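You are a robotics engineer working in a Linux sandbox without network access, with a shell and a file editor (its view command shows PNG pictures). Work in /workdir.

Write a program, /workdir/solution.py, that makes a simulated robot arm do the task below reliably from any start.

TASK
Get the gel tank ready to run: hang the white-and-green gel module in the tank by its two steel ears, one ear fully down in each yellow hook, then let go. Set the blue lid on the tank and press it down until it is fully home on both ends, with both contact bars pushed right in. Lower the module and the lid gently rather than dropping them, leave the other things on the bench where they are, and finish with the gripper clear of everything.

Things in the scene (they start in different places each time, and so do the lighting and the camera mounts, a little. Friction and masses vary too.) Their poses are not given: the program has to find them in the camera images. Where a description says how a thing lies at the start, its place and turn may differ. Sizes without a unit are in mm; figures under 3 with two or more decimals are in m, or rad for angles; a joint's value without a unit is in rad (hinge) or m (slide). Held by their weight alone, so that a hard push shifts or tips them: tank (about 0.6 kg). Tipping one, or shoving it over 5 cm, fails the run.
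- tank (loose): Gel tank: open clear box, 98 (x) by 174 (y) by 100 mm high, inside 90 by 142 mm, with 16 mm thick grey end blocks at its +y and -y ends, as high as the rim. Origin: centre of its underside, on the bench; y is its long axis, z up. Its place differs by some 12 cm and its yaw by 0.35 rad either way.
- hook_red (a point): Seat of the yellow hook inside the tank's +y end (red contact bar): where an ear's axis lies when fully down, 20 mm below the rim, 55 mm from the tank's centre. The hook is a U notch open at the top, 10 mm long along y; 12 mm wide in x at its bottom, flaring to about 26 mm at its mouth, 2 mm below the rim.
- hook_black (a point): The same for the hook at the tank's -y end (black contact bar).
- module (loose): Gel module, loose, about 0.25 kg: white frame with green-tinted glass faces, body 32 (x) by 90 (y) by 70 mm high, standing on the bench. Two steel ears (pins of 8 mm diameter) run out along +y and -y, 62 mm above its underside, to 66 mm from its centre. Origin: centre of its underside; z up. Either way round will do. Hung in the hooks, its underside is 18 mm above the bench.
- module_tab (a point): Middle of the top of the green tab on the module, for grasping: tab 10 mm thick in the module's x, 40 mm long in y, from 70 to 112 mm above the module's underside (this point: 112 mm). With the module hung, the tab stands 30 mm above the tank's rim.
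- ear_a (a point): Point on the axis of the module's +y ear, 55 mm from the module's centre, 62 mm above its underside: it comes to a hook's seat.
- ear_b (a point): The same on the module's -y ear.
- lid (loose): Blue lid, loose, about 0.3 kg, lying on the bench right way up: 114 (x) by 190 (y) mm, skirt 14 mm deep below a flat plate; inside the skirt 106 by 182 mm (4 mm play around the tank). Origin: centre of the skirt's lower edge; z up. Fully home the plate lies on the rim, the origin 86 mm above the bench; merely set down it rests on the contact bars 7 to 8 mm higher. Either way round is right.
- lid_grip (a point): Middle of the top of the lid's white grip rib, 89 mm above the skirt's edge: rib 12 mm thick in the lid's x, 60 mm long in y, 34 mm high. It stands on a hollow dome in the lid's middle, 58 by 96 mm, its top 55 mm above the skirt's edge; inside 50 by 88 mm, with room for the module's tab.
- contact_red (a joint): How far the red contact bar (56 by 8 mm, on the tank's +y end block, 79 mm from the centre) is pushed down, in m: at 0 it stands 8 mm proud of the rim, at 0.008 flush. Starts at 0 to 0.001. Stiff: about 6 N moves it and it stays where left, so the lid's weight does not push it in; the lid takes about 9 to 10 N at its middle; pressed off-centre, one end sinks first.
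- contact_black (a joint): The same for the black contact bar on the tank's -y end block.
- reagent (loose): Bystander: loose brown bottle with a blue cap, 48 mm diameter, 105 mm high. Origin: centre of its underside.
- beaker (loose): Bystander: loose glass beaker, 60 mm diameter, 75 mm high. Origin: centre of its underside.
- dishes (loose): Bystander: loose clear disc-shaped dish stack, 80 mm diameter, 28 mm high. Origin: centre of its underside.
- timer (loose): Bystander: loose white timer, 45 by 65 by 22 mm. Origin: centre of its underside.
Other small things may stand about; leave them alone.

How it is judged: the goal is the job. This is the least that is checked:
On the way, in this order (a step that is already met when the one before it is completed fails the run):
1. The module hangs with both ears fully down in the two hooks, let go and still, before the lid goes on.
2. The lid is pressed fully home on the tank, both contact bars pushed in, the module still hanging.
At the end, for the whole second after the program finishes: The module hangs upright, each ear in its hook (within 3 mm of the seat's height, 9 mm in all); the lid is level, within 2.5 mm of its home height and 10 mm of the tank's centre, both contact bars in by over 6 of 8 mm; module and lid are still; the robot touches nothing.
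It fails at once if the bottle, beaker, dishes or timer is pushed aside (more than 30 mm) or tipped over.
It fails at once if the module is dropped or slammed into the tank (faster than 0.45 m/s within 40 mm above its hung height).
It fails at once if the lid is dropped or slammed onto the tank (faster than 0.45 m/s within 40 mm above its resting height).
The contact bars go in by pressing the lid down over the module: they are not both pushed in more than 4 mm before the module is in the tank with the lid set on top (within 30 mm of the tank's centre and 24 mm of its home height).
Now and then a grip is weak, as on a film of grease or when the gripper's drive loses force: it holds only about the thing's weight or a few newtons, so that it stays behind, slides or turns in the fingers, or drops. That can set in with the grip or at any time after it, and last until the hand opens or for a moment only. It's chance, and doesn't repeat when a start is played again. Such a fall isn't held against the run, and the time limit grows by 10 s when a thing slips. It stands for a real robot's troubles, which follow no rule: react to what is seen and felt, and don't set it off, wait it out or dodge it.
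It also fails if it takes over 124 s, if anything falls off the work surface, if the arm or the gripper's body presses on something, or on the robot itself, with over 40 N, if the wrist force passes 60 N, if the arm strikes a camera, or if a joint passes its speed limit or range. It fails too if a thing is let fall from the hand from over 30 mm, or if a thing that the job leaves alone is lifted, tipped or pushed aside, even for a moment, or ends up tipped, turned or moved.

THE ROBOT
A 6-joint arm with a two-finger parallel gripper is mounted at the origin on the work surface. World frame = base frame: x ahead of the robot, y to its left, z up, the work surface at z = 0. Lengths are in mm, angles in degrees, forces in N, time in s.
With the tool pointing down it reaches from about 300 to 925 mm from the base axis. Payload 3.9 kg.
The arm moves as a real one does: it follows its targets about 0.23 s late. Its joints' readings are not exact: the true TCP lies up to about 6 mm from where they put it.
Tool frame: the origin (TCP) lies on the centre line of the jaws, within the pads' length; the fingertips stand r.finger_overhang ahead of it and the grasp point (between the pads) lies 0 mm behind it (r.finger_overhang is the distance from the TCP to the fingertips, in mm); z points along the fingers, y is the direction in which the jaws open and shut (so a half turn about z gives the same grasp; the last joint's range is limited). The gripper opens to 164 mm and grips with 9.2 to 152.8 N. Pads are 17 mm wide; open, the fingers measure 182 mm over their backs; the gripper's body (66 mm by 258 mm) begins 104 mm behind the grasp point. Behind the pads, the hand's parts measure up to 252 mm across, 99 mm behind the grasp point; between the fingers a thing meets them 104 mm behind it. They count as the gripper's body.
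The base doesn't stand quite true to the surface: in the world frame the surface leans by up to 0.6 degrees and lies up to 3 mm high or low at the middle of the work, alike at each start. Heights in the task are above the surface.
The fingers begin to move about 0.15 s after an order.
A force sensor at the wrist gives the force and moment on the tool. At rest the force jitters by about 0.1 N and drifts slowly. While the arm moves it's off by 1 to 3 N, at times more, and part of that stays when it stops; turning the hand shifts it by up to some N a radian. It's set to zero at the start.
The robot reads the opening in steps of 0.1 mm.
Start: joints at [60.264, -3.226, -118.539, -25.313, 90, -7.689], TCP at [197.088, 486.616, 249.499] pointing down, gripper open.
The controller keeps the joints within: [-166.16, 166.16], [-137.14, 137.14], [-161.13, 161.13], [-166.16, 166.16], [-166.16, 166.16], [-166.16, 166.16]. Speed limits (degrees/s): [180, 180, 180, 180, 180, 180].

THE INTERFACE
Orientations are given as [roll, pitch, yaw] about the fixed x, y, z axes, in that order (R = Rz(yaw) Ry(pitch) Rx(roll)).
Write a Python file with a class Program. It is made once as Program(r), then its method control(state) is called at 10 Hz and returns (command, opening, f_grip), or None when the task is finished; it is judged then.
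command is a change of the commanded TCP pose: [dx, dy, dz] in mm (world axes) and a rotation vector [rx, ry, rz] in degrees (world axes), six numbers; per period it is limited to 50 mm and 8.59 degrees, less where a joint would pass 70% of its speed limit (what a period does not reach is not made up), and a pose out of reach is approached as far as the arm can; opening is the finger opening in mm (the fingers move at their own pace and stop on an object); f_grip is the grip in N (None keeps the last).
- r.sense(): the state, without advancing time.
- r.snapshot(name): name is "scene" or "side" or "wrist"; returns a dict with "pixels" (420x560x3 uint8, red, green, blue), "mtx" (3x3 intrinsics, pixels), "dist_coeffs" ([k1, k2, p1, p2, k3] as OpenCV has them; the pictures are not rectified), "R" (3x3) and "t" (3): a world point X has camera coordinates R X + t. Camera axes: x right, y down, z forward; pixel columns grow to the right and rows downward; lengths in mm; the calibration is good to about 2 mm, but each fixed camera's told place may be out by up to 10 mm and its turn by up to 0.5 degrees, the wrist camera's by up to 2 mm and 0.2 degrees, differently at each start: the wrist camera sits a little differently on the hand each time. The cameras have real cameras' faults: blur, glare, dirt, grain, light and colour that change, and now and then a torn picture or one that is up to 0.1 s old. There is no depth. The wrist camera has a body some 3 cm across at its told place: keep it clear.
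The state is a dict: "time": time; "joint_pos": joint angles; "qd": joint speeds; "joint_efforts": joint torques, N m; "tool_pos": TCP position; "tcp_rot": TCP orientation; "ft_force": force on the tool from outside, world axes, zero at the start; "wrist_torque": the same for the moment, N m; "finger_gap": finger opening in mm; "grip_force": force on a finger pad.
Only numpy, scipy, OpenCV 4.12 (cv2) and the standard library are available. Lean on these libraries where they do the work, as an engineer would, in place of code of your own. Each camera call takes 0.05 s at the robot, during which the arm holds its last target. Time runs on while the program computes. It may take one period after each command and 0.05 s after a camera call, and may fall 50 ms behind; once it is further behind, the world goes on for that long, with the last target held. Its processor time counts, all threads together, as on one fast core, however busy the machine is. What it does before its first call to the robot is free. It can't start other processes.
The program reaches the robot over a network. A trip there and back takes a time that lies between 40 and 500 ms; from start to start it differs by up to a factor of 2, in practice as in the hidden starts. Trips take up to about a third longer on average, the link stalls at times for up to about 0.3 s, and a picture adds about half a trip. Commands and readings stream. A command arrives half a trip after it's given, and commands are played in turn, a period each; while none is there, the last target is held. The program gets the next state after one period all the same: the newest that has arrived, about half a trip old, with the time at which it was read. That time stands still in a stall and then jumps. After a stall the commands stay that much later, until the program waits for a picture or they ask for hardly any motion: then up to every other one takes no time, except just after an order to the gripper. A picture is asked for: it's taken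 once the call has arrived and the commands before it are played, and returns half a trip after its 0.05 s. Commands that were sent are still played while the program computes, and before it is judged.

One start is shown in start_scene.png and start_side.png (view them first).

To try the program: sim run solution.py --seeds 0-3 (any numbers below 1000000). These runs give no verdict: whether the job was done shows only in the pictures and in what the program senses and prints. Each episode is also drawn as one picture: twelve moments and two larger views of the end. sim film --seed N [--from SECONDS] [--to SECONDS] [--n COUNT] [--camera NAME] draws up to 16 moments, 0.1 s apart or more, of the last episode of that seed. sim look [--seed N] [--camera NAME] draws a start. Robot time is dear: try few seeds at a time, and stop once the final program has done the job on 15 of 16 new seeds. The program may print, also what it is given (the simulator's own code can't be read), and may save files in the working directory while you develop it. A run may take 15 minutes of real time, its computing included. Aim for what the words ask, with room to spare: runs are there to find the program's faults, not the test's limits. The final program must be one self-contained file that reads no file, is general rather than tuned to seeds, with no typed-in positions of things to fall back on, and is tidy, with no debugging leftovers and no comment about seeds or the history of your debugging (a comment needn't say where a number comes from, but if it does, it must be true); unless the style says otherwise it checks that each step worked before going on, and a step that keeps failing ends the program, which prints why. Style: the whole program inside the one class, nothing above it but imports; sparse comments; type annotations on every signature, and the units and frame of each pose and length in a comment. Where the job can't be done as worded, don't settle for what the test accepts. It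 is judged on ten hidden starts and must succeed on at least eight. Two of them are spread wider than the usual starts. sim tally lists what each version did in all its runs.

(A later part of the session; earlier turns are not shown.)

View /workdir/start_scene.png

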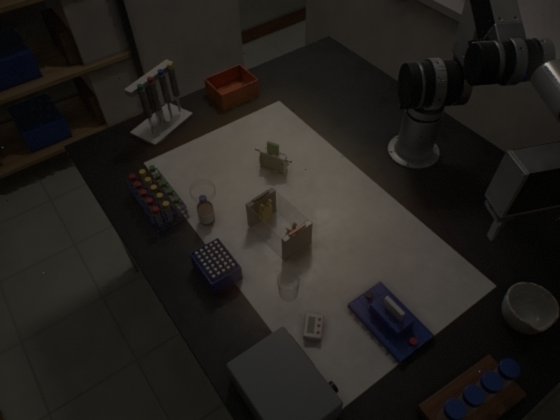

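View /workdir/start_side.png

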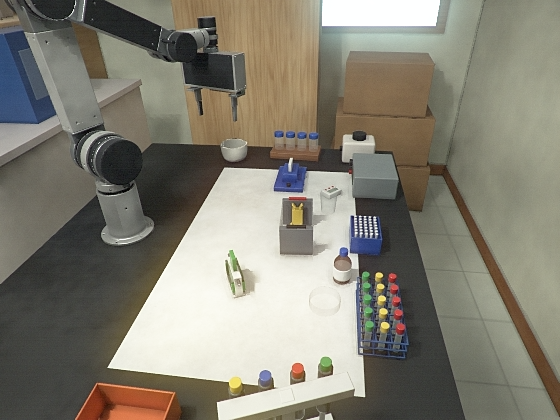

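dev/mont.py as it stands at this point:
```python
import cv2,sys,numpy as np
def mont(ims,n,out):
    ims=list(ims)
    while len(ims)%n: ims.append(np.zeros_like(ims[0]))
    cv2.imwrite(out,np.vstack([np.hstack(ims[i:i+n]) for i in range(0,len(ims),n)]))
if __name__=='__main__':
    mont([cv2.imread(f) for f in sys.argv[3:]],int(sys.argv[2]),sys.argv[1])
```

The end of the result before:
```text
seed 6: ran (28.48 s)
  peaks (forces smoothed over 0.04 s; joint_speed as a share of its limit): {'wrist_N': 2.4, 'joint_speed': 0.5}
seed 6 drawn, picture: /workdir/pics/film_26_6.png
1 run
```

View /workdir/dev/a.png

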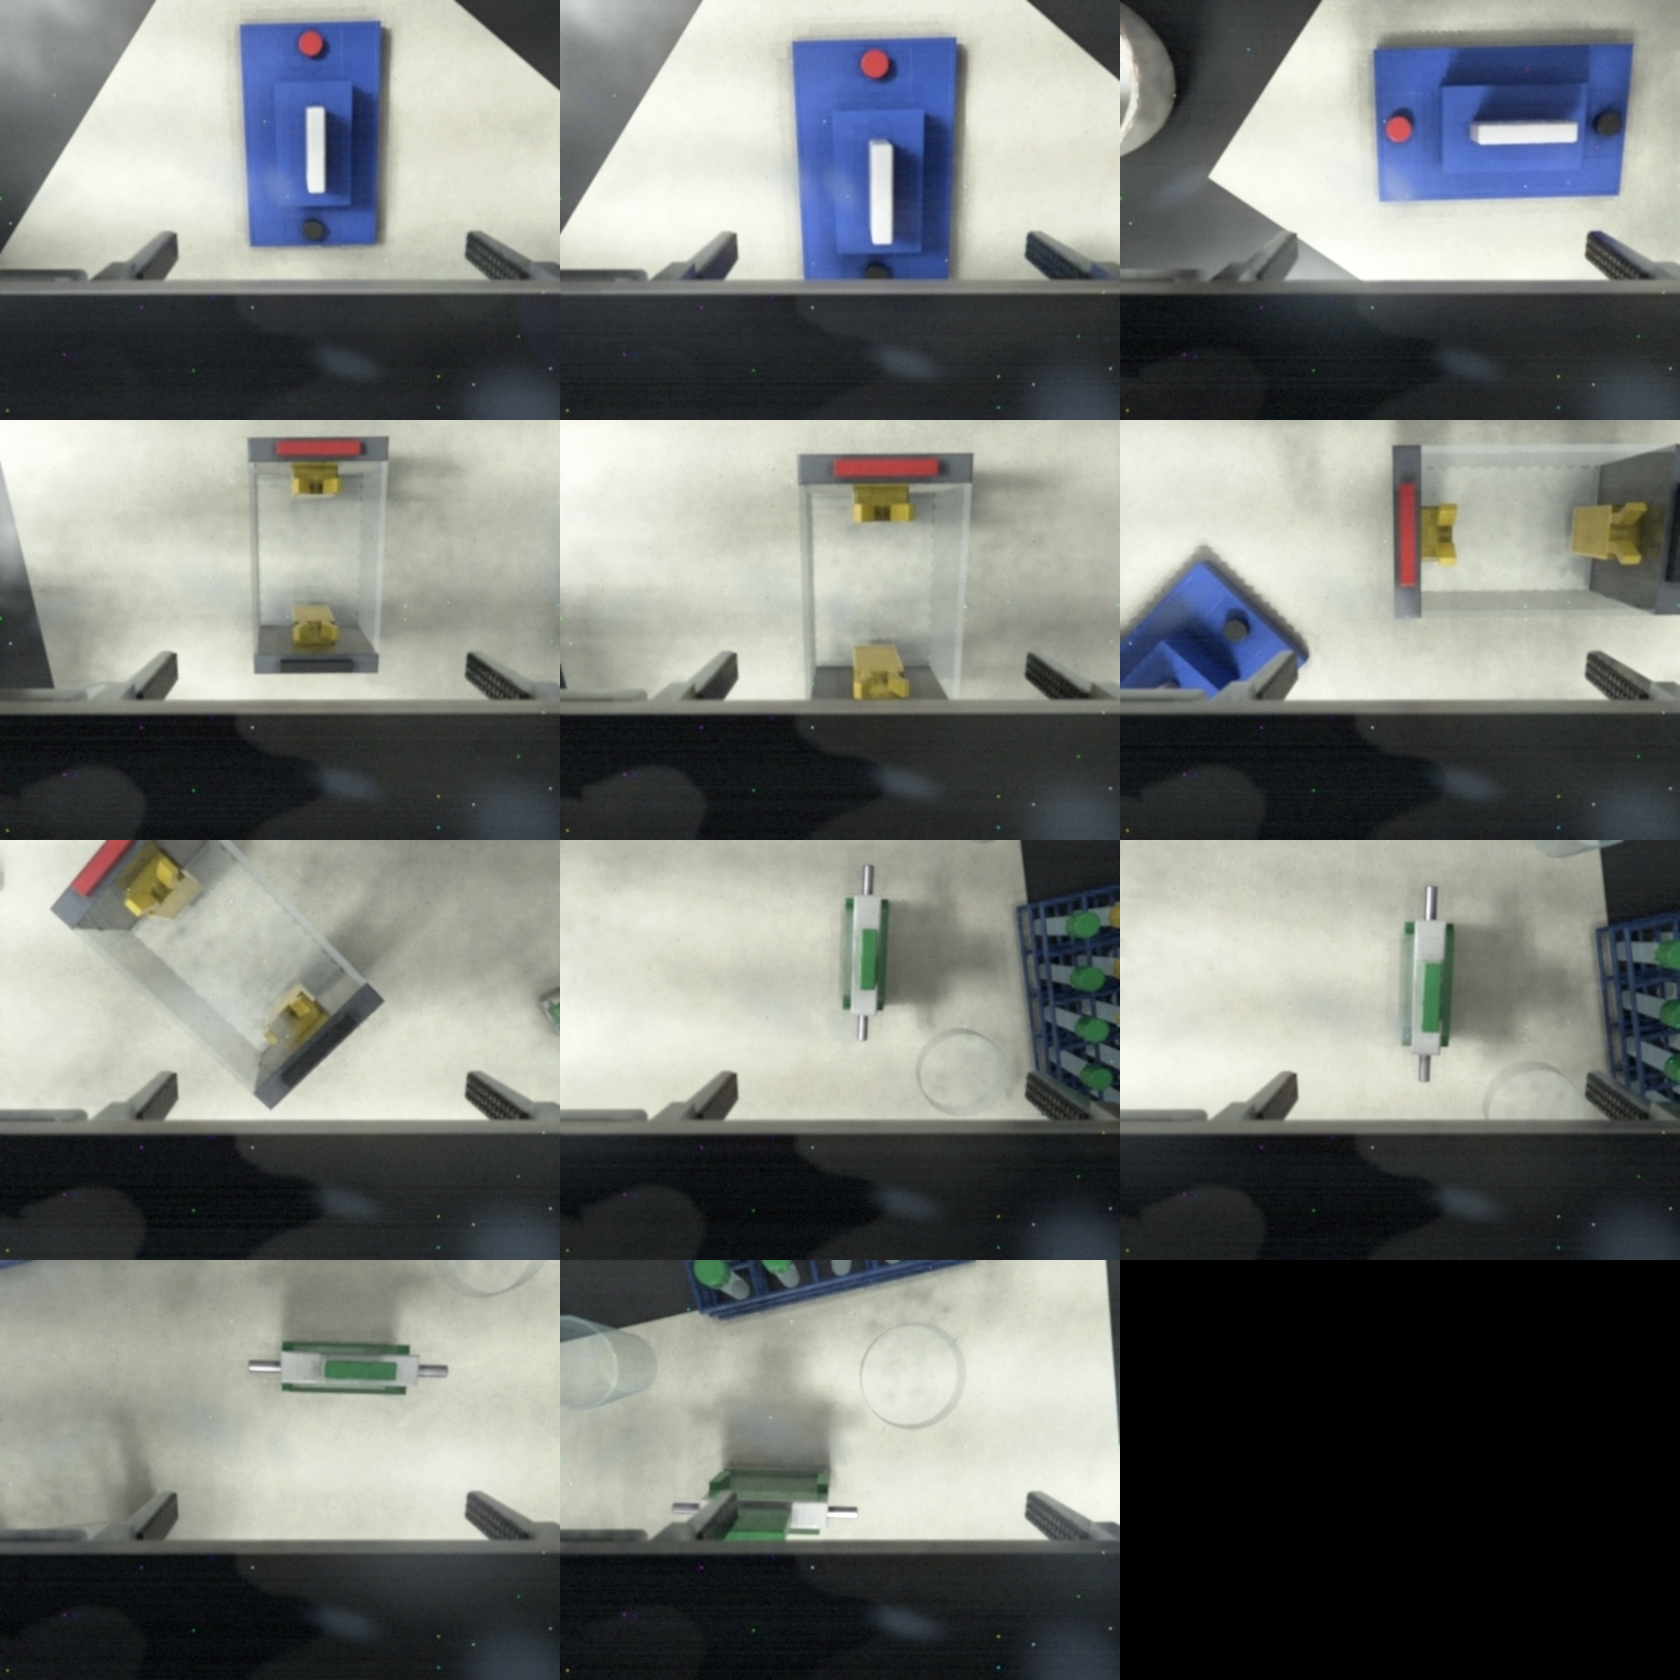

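```bash
cd /workdir; cat > dev/z.py <<'E'
import pickle,sys,cv2,numpy as np
sys.path.insert(0,'dev')
from mont import mont
log,sh=pickle.load(open('data/c2.pkl','rb'))
def crop(i,u,v): return cv2.resize(sh[i]['pixels'][v:v+220,u:u+220,::-1],None,fx=3,fy=3,interpolation=cv2.INTER_CUBIC)
mont([crop(8,200,35),crop(9,235,20),crop(10,90,100),crop(5,260,10),crop(2,320,20),crop(6,40,0)],3,'dev/a.png')
E
python3 dev/z.py; sim film --seed 6 --from 26 --to 28 --n 1 --camera side
```

View /workdir/dev/a.png

```text
picture: /workdir/pics/part_0_6.png
```

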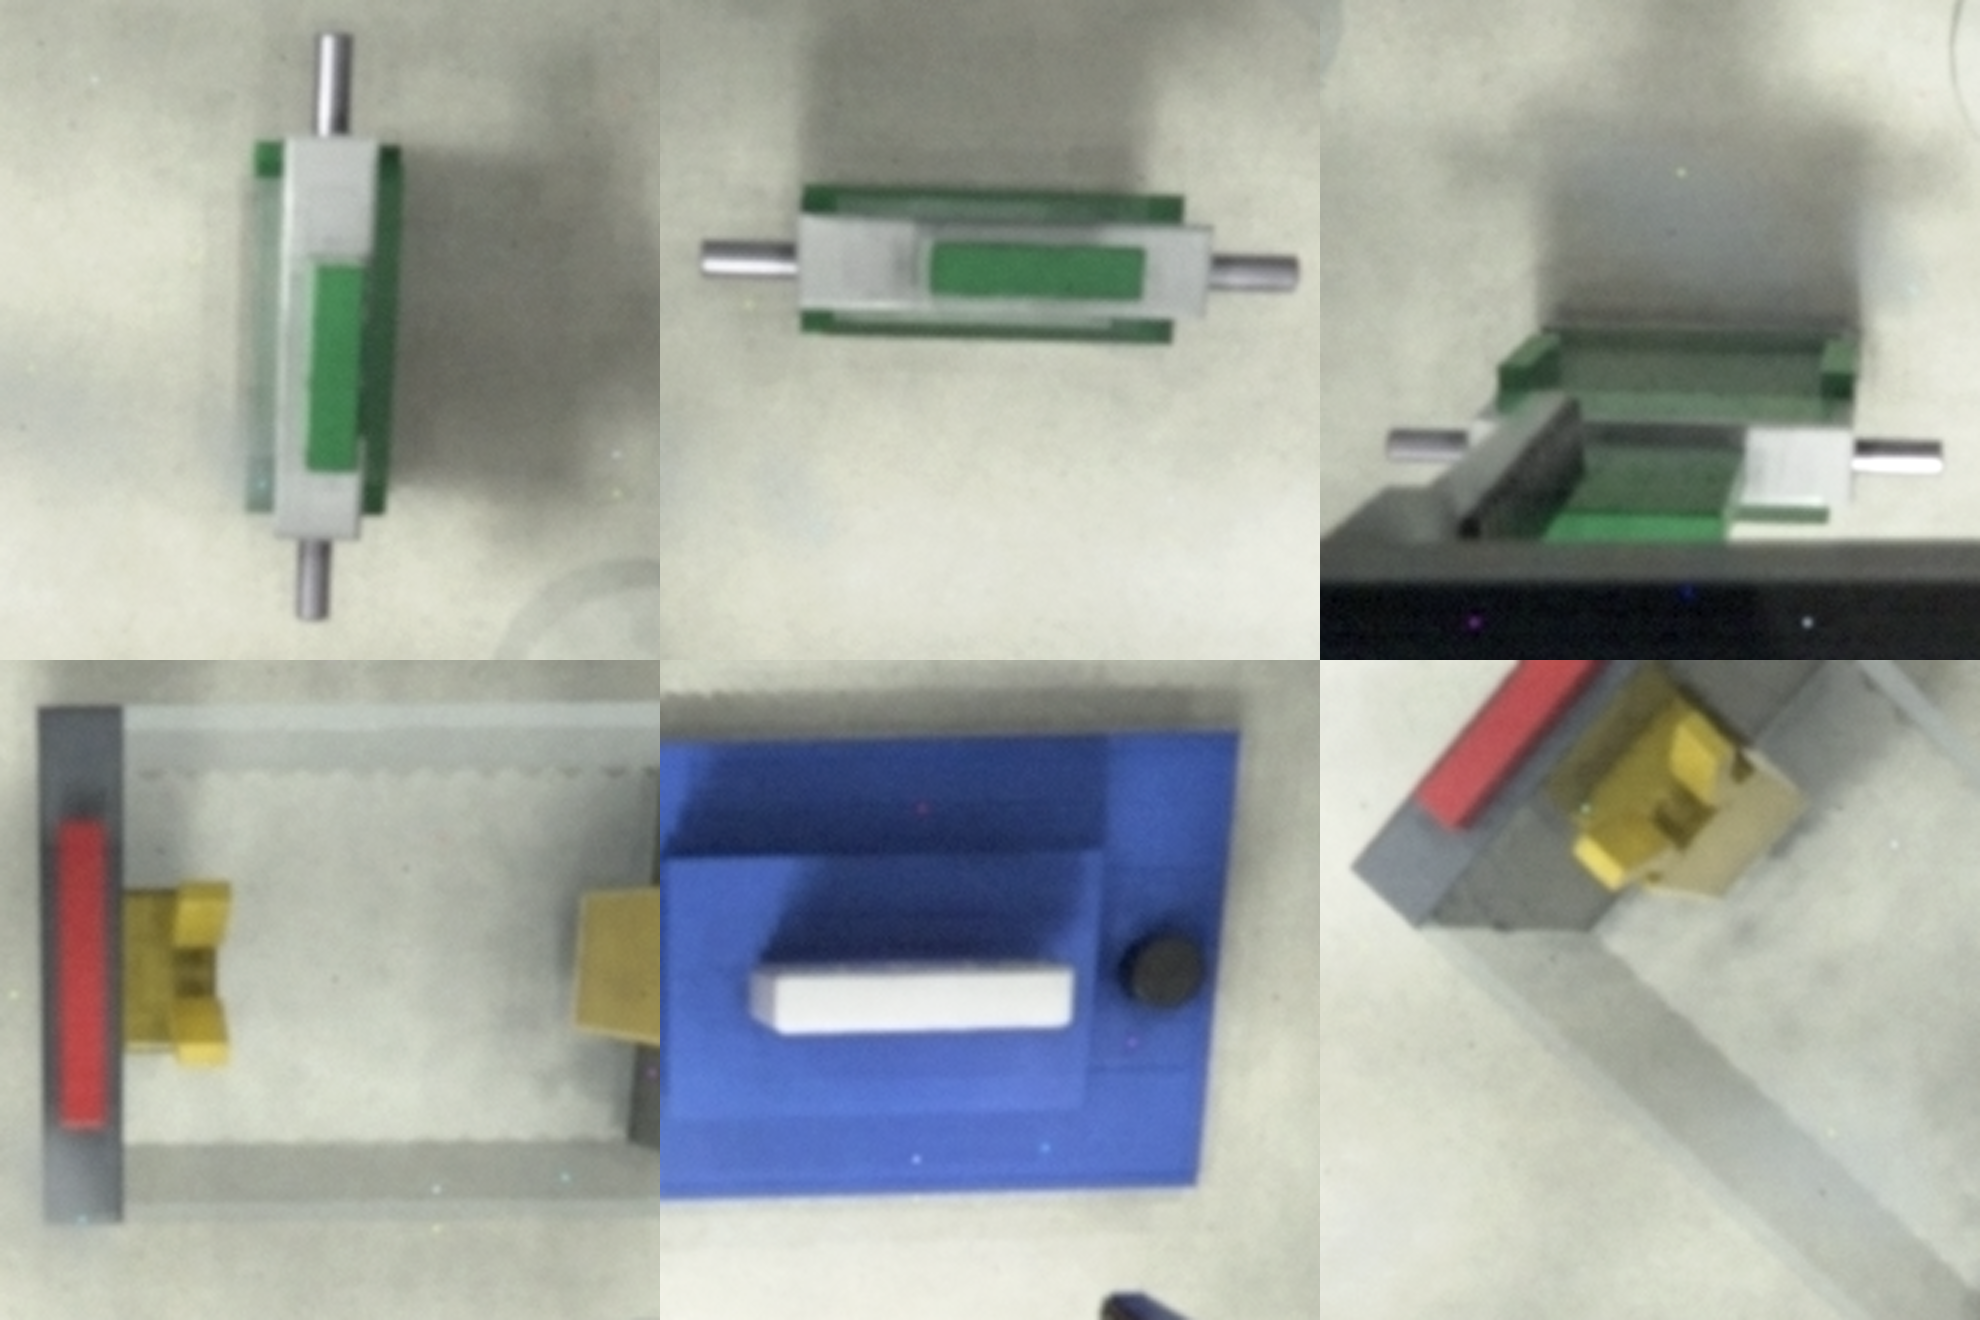

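```bash
cd /workdir; cat > dev/vis.py <<'E'
from itertools import product
from typing import Any, Generator, NamedTuple, Optional, Sequence

import cv2
import numpy as np
from scipy.ndimage import gaussian_filter1d, map_coordinates
from scipy.spatial.transform import Rotation


class Program:
    """Hangs the gel module in the tank, then presses the lid home.

    Lengths are in mm, angles in degrees, forces in N, times in s. A pose is a 4x4 matrix from a
    part's own frame (or the tool's, or a camera's) to the world frame, unless noted otherwise.
    """

    class Model(NamedTuple):
        low: np.ndarray  # box corners, mm, part frame
        high: np.ndarray
        colour: np.ndarray  # RGB of each box, the mat being white
        points: np.ndarray  # samples on the boxes' edges, mm, part frame
        along: np.ndarray  # unit direction of the edge at each sample, part frame
        key: np.ndarray  # RGB of the part's telltale colour

    class View(NamedTuple):
        image: np.ndarray  # undistorted RGB, the mat being white
        mtx: np.ndarray  # intrinsics, pixels
        pose: np.ndarray  # camera in the world, mm
        clear: np.ndarray  # 1 where the hand does not hide the scene

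    #INIT
    def __init__(self, r: Any) -> None:
        self.r = r
        self.build_models()
    #ENDINIT

    # ---------------------------------------------------------------- geometry

    @staticmethod
    def pose(xyz: Sequence[float] = (0, 0, 0), rpy: Sequence[float] = (0, 0, 0)) -> np.ndarray:
        matrix = np.eye(4)
        matrix[:3, :3] = Rotation.from_euler("xyz", rpy, degrees=True).as_matrix()
        matrix[:3, 3] = xyz
        return matrix

    @staticmethod
    def shifted(pose: np.ndarray, offset: Sequence[float]) -> np.ndarray:
        """The pose moved by an offset in mm along the world's axes."""
        moved = pose.copy()
        moved[:3, 3] += offset
        return moved

    @staticmethod
    def apply(pose: np.ndarray, points: Any) -> np.ndarray:
        return np.asarray(points) @ pose[:3, :3].T + pose[:3, 3]

    @staticmethod
    def yaw(pose: np.ndarray) -> float:
        """Heading in degrees about the world's z, taken from the y axis."""
        return float(np.degrees(np.arctan2(-pose[0, 1], pose[1, 1])))

    @staticmethod
    def tilt(pose: np.ndarray) -> float:
        return float(np.degrees(np.arccos(np.clip(pose[2, 2], -1, 1))))

    def model(self, boxes: list, key: Sequence[float]) -> Model:
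        """Boxes are (x range, y range, z range, RGB, has sharp edges), in mm in the part's frame."""
        spans = np.sort(np.array([box[:3] for box in boxes], float), axis=2)
        points, along = [], []
        for span, box in zip(spans, boxes):
            for axis in range(3 if box[4] else 0):
                count = max(2, int((span[axis, 1] - span[axis, 0]) / 2.5))
                ticks = list(span)
                ticks[axis] = np.linspace(*span[axis], count + 2)[1:-1]
                points += product(*ticks)
                along += [np.eye(3)[axis]] * (4 * count)
        return self.Model(spans[..., 0], spans[..., 1], np.array([box[3] for box in boxes]),
                          np.array(points), np.array(along), np.array(key))

    def build_models(self) -> None:
        grey, yellow, red, black = (.42, .42, .44), (.68, .57, .16), (.8, .2, .2), (.17, .17, .17)
        green, glass, white = (.24, .52, .26), (.55, .67, .55), (.9, .9, .92)
        blue, steel = (.2, .29, .7), (.55, .55, .57)
        tank = []
        module = [((-10, 10), (-45, 45), (0, 70), white, True),
                  ((-5, 5), (-20, 20), (70, 112), green, True)]
        for s, bar in ((1, red), (-1, black)):
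            tank += [((-49, 49), (71 * s, 87 * s), (0, 100), grey, True),
                     ((-28, 28), (75 * s, 83 * s), (100, 107.5), bar, True),
                     ((-17, 17), (50 * s, 71 * s), (4, 70), yellow, True),
                     ((7, 17), (50 * s, 60 * s), (70, 98), yellow, False),
                     ((-17, -7), (50 * s, 60 * s), (70, 98), yellow, False)]
            module += [((-3.7, 3.7), (45 * s, 66 * s), (58.5, 65.5), steel, True),
                       ((10 * s, 13 * s), (-38, 38), (4, 62), glass, False),
                       ((10 * s, 16 * s), (37, 44), (6, 52), green, True),
                       ((10 * s, 16 * s), (-44, -37), (6, 52), green, True)]
        lid = [((-57, 57), (-95, 95), (0, 18), blue, True),
               ((-29, 29), (-48, 48), (18, 55), blue, True),
               ((-6, 6), (-30, 30), (55, 89), white, True)]
        self.tank_model = self.model(tank, yellow)
        self.module_model = self.model(module, green)
        self.lid_model = self.model(lid, blue)

    # ---------------------------------------------------------------- vision

    def make_view(self, shot: dict, hand: Optional[np.ndarray] = None, gap: float = 0.0) -> View:
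        """Prepares a picture; hand is the tool's pose and gap the finger opening in mm."""
        mtx = np.array(shot["mtx"], float)
        image = cv2.undistort(shot["pixels"], mtx, np.array(shot["dist_coeffs"], float))
        to_camera = np.eye(4)
        to_camera[:3, :3], to_camera[:3, 3] = shot["R"], shot["t"]
        view = self.View(image, mtx, np.linalg.inv(to_camera), np.ones(image.shape[:2], np.uint8))
        if hand is not None:
            # Body, fingers and finger roots, with a margin: mm, tool frame.
            parts = [((-30, 30), (-400, 400), (-150, -104))]
            for s in (1, -1):
                parts += [((-10.5, 10.5), (s * (gap / 2 - 2), s * (gap / 2 + 13)), (-104, 13)),
                          ((-14, 14), (s * (gap / 2 - 2), s * (gap / 2 + 24)), (-104, -45))]
            for part in parts:
                outline = self.project(view, self.apply(hand, list(product(*part))))
                cv2.fillConvexPoly(view.clear, cv2.convexHull(outline.astype(np.int32)), 0)
            view.clear[int(self.project(view, self.apply(hand, (30, 0, -104)))[1]):] = 0
        sample = image[::4, ::4][view.clear[::4, ::4] > 0].astype(float)
        level = sample.sum(axis=1)
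        mat = np.median(sample[level >= np.percentile(level, 85)], axis=0)
        return view._replace(image=(image / np.maximum(mat, 1)).astype(np.float32))

    @staticmethod
    def project(view: View, points: np.ndarray) -> np.ndarray:
        """World points in mm to pixels."""
        seen = (points - view.pose[:3, 3]) @ view.pose[:3, :3] @ view.mtx.T
        return seen[..., :2] / np.maximum(seen[..., 2:], 1.0)

    @staticmethod
    def render(view: View, pixels: np.ndarray, parts: list) -> tuple[np.ndarray, np.ndarray]:
        """Colour and depth (mm, along the camera's axis) of the (model, pose) parts at the pixels."""
        rays = np.c_[pixels, np.ones(len(pixels))] @ np.linalg.inv(view.mtx).T @ view.pose[:3, :3].T
        colour, depth = np.ones((len(rays), 3), np.float32), np.full(len(rays), np.inf)
        for model, pose in parts:
            eye = (view.pose[:3, 3] - pose[:3, 3]) @ pose[:3, :3]
            slope = np.ascontiguousarray(1 / (rays @ pose[:3, :3] + 1e-9).T, np.float32)
            first = (model.low - eye).astype(np.float32)[..., None] * slope
            second = (model.high - eye).astype(np.float32)[..., None] * slope
            enter = np.minimum(first, second).max(axis=1)
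            enter[enter > np.maximum(first, second).min(axis=1)] = np.inf
            reach = enter.min(axis=0)
            nearer = reach < depth
            colour[nearer] = model.colour[enter[:, nearer].argmin(axis=0)]
            depth[nearer] = reach[nearer]
        return colour, depth

    @staticmethod
    def features(image: np.ndarray) -> np.ndarray:
        """Log colour with the brightness played down, so that shadows matter little."""
        log = np.log(image + np.float32(0.12))
        return log - np.float32(0.7) * log.mean(axis=-1, keepdims=True)

    def match(self, views: list, model: Model, guesses: list, reach: float,
              others: Sequence = ()) -> list[tuple[float, np.ndarray]]:
        """Slides each guessed pose up to reach mm over the bench; (correlation, pose), best first."""
        ticks = np.linspace(-reach, reach, 41)
        offsets = np.array([(x, y, 0) for x in ticks for y in ticks])
        corners = np.array([c for box in zip(model.low, model.high) for c in product(*zip(*box))])
        middle = corners.mean(axis=0)
        scores = np.zeros((len(guesses), len(offsets)))
        for view in views:
            # Work at about 4 mm a pixel.
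            distance = np.linalg.norm(view.pose[:3, 3] - self.apply(guesses[0], middle))
            scale = min(1.0, distance / view.mtx[0, 0] / (0.02 * np.ptp(corners, axis=0).max()))
            small = self.features(cv2.resize(view.image, None, fx=scale, fy=scale,
                                             interpolation=cv2.INTER_AREA))
            clear = cv2.resize(view.clear, small.shape[1::-1], interpolation=cv2.INTER_NEAREST)
            for score, guess in zip(scores, guesses):
                outline = self.project(view, self.apply(guess, corners)) * scale
                low = np.maximum(outline.min(axis=0).astype(int) - 3, 0)
                high = np.minimum(outline.max(axis=0).astype(int) + 5, small.shape[1::-1])
                if (high - low).min() < 8:
                    continue
                grid = np.stack(np.meshgrid(*map(np.arange, low, high)), axis=-1)
                pixels = (grid.reshape(-1, 2) + 0.5) / scale - 0.5
                colour, depth = self.render(view, pixels, [(model, guess), *others])
                if others:
                    depth = self.render(view, pixels, [(model, guess)])[1]
                template = self.features(cv2.GaussianBlur(colour.reshape(*grid.shape[:2], 3), (3, 3), 0.7))
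                mask = cv2.dilate(np.isfinite(depth).reshape(grid.shape[:2]).astype(np.uint8), np.ones((7, 7)))
                mask &= clear[low[1]:high[1], low[0]:high[0]]
                if mask.sum() < 60:
                    continue
                centre = self.apply(guess, middle)
                shifts = (self.project(view, centre + offsets) - self.project(view, centre)) * scale
                pad = int(np.abs(shifts).max()) + 2
                window = cv2.getRectSubPix(small, tuple(map(int, high - low + 2 * pad)),
                                           tuple((low + high - 1) / 2)) if False else \
                    cv2.copyMakeBorder(small, pad, pad, pad, pad, cv2.BORDER_REPLICATE)[
                        low[1]:high[1] + 2 * pad, low[0]:high[0] + 2 * pad]
                response = cv2.matchTemplate(window, template, cv2.TM_CCOEFF_NORMED, mask=mask)
                response = np.nan_to_num(response, nan=0, posinf=0, neginf=0)
                if len(views) > 1:
                    response = cv2.dilate(response, np.ones((3, 3)))
                score += map_coordinates(response, (shifts[:, ::-1] + pad).T, order=1) / len(views)
        best = scores.argmax(axis=1)
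        return [(float(scores[i, best[i]]), self.shifted(guesses[i], offsets[best[i]]))
                for i in np.argsort(-scores.max(axis=1))]

    def spots(self, views: list, model: Model, height: float) -> list[np.ndarray]:
        """Places in the arm's reach (mm, world) that show the part's colour at the given height."""
        grid = np.stack(np.meshgrid(np.arange(0, 860, 8.), np.arange(-600, 600, 8.), [height]), -1)[:, :, 0]
        hue = np.log(model.key) - np.log(model.key).mean()
        hue /= np.linalg.norm(hue)
        votes = np.ones(grid.shape[:2])
        for view in views:
            log = np.log(cv2.GaussianBlur(view.image, (0, 0), 1) + 0.15)
            chroma = log - log.mean(axis=2, keepdims=True)
            strength = chroma @ hue
            strength -= 1.5 * np.sqrt(np.maximum((chroma ** 2).sum(axis=2) - strength ** 2, 0))
            seen = cv2.remap(np.clip(strength, 0, 0.3).astype(np.float32),
                             self.project(view, grid).astype(np.float32), None, cv2.INTER_LINEAR)
            votes *= cv2.GaussianBlur(seen, (0, 0), 0.025 * np.ptp(model.points[:, :2]) ) + 0.005
        radius = np.hypot(grid[..., 0], grid[..., 1])
        votes[(radius < 280) | (radius > 850)] = 0
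        found = []
        for _ in range(6):
            found.append(grid[np.unravel_index(votes.argmax(), votes.shape)] * (1, 1, 0))
            votes[np.abs(grid - found[-1])[..., :2].max(axis=-1) < 75] = 0
        return found

    def edges(self, view: View, model: Model, pose: np.ndarray, reach: int, others: Sequence) -> tuple:
        """Visible edge samples (mm, world), their normals, and the edges' offsets in pixels."""
        points = self.apply(pose, model.points)
        pixels = self.project(view, points)
        tangent = self.project(view, points + model.along @ pose[:3, :3].T) - pixels
        length = np.linalg.norm(tangent, axis=1)
        normal = tangent[:, ::-1] * (1, -1) / (length[:, None] + 1e-9)
        keep = length > 0.4 * length.max()
        for side in (-3, 3):
            keep &= map_coordinates(view.clear, (pixels + side * normal).T[::-1], order=0) > 0
        points, pixels, normal = points[keep], pixels[keep], normal[keep]
        colour, depth = self.render(view, np.vstack([pixels - normal, pixels, pixels + normal]),
                                    [(model, pose), *others])
        before, _, after = np.split(colour, 3)
        contrast = np.linalg.norm(after - before, axis=1)
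        keep = (contrast > 0.3) & (np.split(depth, 3)[1] > (points - view.pose[:3, 3]) @ view.pose[:3, 2] - 1)
        points, pixels, normal = points[keep], pixels[keep], normal[keep]
        if not keep.any():
            return points, normal, np.zeros(0), np.zeros(0)
        step = (after - before)[keep]
        step -= 0.5 * step.mean(axis=1, keepdims=True)
        ticks = np.arange(-reach - 2, reach + 2.1, 0.5)
        line = (pixels[:, None] + ticks[:, None] * normal[:, None]).astype(np.float32)
        profile = cv2.remap(view.image, line, None, cv2.INTER_LINEAR, borderMode=cv2.BORDER_REPLICATE)
        signal = np.einsum("nkc,nc->nk", profile, step / (step ** 2).sum(axis=1, keepdims=True))
        slope = gaussian_filter1d(signal, 1.6, axis=1, order=1) * 2
        peak = (slope * np.exp(-0.5 * (ticks / reach) ** 2))[:, 3:-3].argmax(axis=1) + 3
        rows = np.arange(len(peak))
        for _ in range(2):
            peak = np.clip(peak + np.argmax([slope[rows, peak + k] for k in (-1, 0, 1)], axis=0) - 1, 1, len(ticks) - 2)
        left, top, right = (slope[rows, peak + k] for k in (-1, 0, 1))
        offset = ticks[peak] + 0.25 * np.clip((left - right) / (left - 2 * top + right - 1e-9), -1, 1)
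        return points, normal, offset, np.clip(top / 0.12, 0, 1)

    def fit(self, views: list, model: Model, guess: np.ndarray, doubt: Sequence[float],
            others: Sequence = ()) -> tuple[float, np.ndarray]:
        """Fits a pose to the edges; returns the share of them matched, and the pose.

        doubt is the guess's uncertainty along (mm) and about (degrees) the part's own axes.
        """
        pose, share = guess.copy(), 0.0
        prior = np.diag(1 / np.square(doubt))
        total = np.zeros(6)
        for reach in (9, 7, 5, 3, 3, 2):
            rows, offsets, weights = [], [], []
            for view in views:
                points, normal, offset, weight = self.edges(view, model, pose, reach, others)
                axes = pose[:3, :3].T
                moves = [*axes[:, None], *np.radians(np.cross(axes[:, None], points - pose[:3, 3]))]
                base = self.project(view, points)
                rows.append(np.stack([((self.project(view, points + move) - base) * normal).sum(axis=1)
                                      for move in moves], axis=1))
                offsets.append(offset)
                weights.append(weight)
            jacobian, offset, weight = np.vstack(rows), np.concatenate(offsets), np.concatenate(weights)
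            if len(offset) < 20:
                return 0.0, guess
            change = np.zeros(6)
            for _ in range(5):
                miss = offset - jacobian @ change
                trust = 0.3 * weight / (1 + (miss / (0.3 * reach)) ** 2)
                change = np.linalg.solve(jacobian.T * trust @ jacobian + prior,
                                         jacobian.T @ (trust * offset) - prior @ total)
            total += change
            pose = pose @ self.pose(change[:3], change[3:])
            share = float(np.mean((np.abs(offset - jacobian @ change) < 1) & (weight > 0.35)))
        return share, pose
E
cat > dev/util.py <<'E'
import sys,pickle,cv2,numpy as np,time
sys.path[:0]=['dev','.']
from mont import mont
np.set_printoptions(precision=2,suppress=True,linewidth=200)
cv2.setNumThreads(1)
from scipy.spatial.transform import Rotation as Rot
def fmt(T): return str(np.r_[T[:3,3],Rot.from_matrix(T[:3,:3]).as_euler('xyz',degrees=True)])
def wv(P,s):
    st=s['st']
    return P.make_view(s,P.pose(st['tool_pos'],st['tcp_rot']),st['finger_gap']) if s['name']=='wrist' else P.make_view(s)
def draw(P,v,parts,k=3,size=None,others=()):
    im=np.clip(v.image[...,::-1]*220,0,255).astype(np.uint8).copy(); im[v.clear==0]=im[v.clear==0]//2+np.uint8([60,0,60])
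    im=cv2.resize(im,None,fx=k,fy=k,interpolation=cv2.INTER_CUBIC)
    for m,T in parts:
        pts,n,o,w=P.edges(v,m,T,2,others)
        for p,oo,ww in zip(P.project(v,pts),o,w):
            cv2.circle(im,tuple(np.round((p+.5)*k-.5).astype(int)),1,(0,255,0) if abs(oo)<1 and ww>.35 else (0,0,255),-1)
    if size:
        c=P.project(v,P.apply(parts[0][1],(0,0,60)))*k
        im=cv2.getRectSubPix(im,(size,size),(float(c[0]),float(c[1])))
    return im
E
cat > dev/t1.py <<'E'
from util import *
from vis import Program
P=Program(None)
log,sh=pickle.load(open('data/c2.pkl','rb'))
V=[wv(P,s) for s in sh]; ims=[]
for m,g,idx in [(P.lid_model,(375,335,37),[0,1,2]),(P.tank_model,(476,60,-5),[3,4,5,6]),(P.module_model,(612,-225,-12),[7,8,9,10])]:
    for i in idx:
        t=time.process_time()
        sc,T=P.match([V[i]],m,[P.pose((g[0],g[1],0),(0,0,g[2]+a)) for a in range(-12,13,4)],25)[0]
        t1=time.process_time()
        q,T2=P.fit([V[i]],m,T,(20,20,5,.5,.5,20))
        print(i,round(sc,2),fmt(T),round(q,2),fmt(T2),round(t1-t,3),round(time.process_time()-t1,3))
        ims.append(draw(P,V[i],[(m,T2)],3 if m is P.module_model else 2,600))
mont(ims,4,'dev/a.png')
E
PYTHONPATH=dev python3 dev/t1.py
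```

View /workdir/dev/a.png

```text
Traceback (most recent call last):
  File "/workdir/dev/t1.py", line 1, in <module>
    from util import *
  File "/workdir/dev/util.py", line 1, in <module>
    import sys,pickle,cv2,numpy as np,time
ModuleNotFoundError: No module named 'cv2'
```

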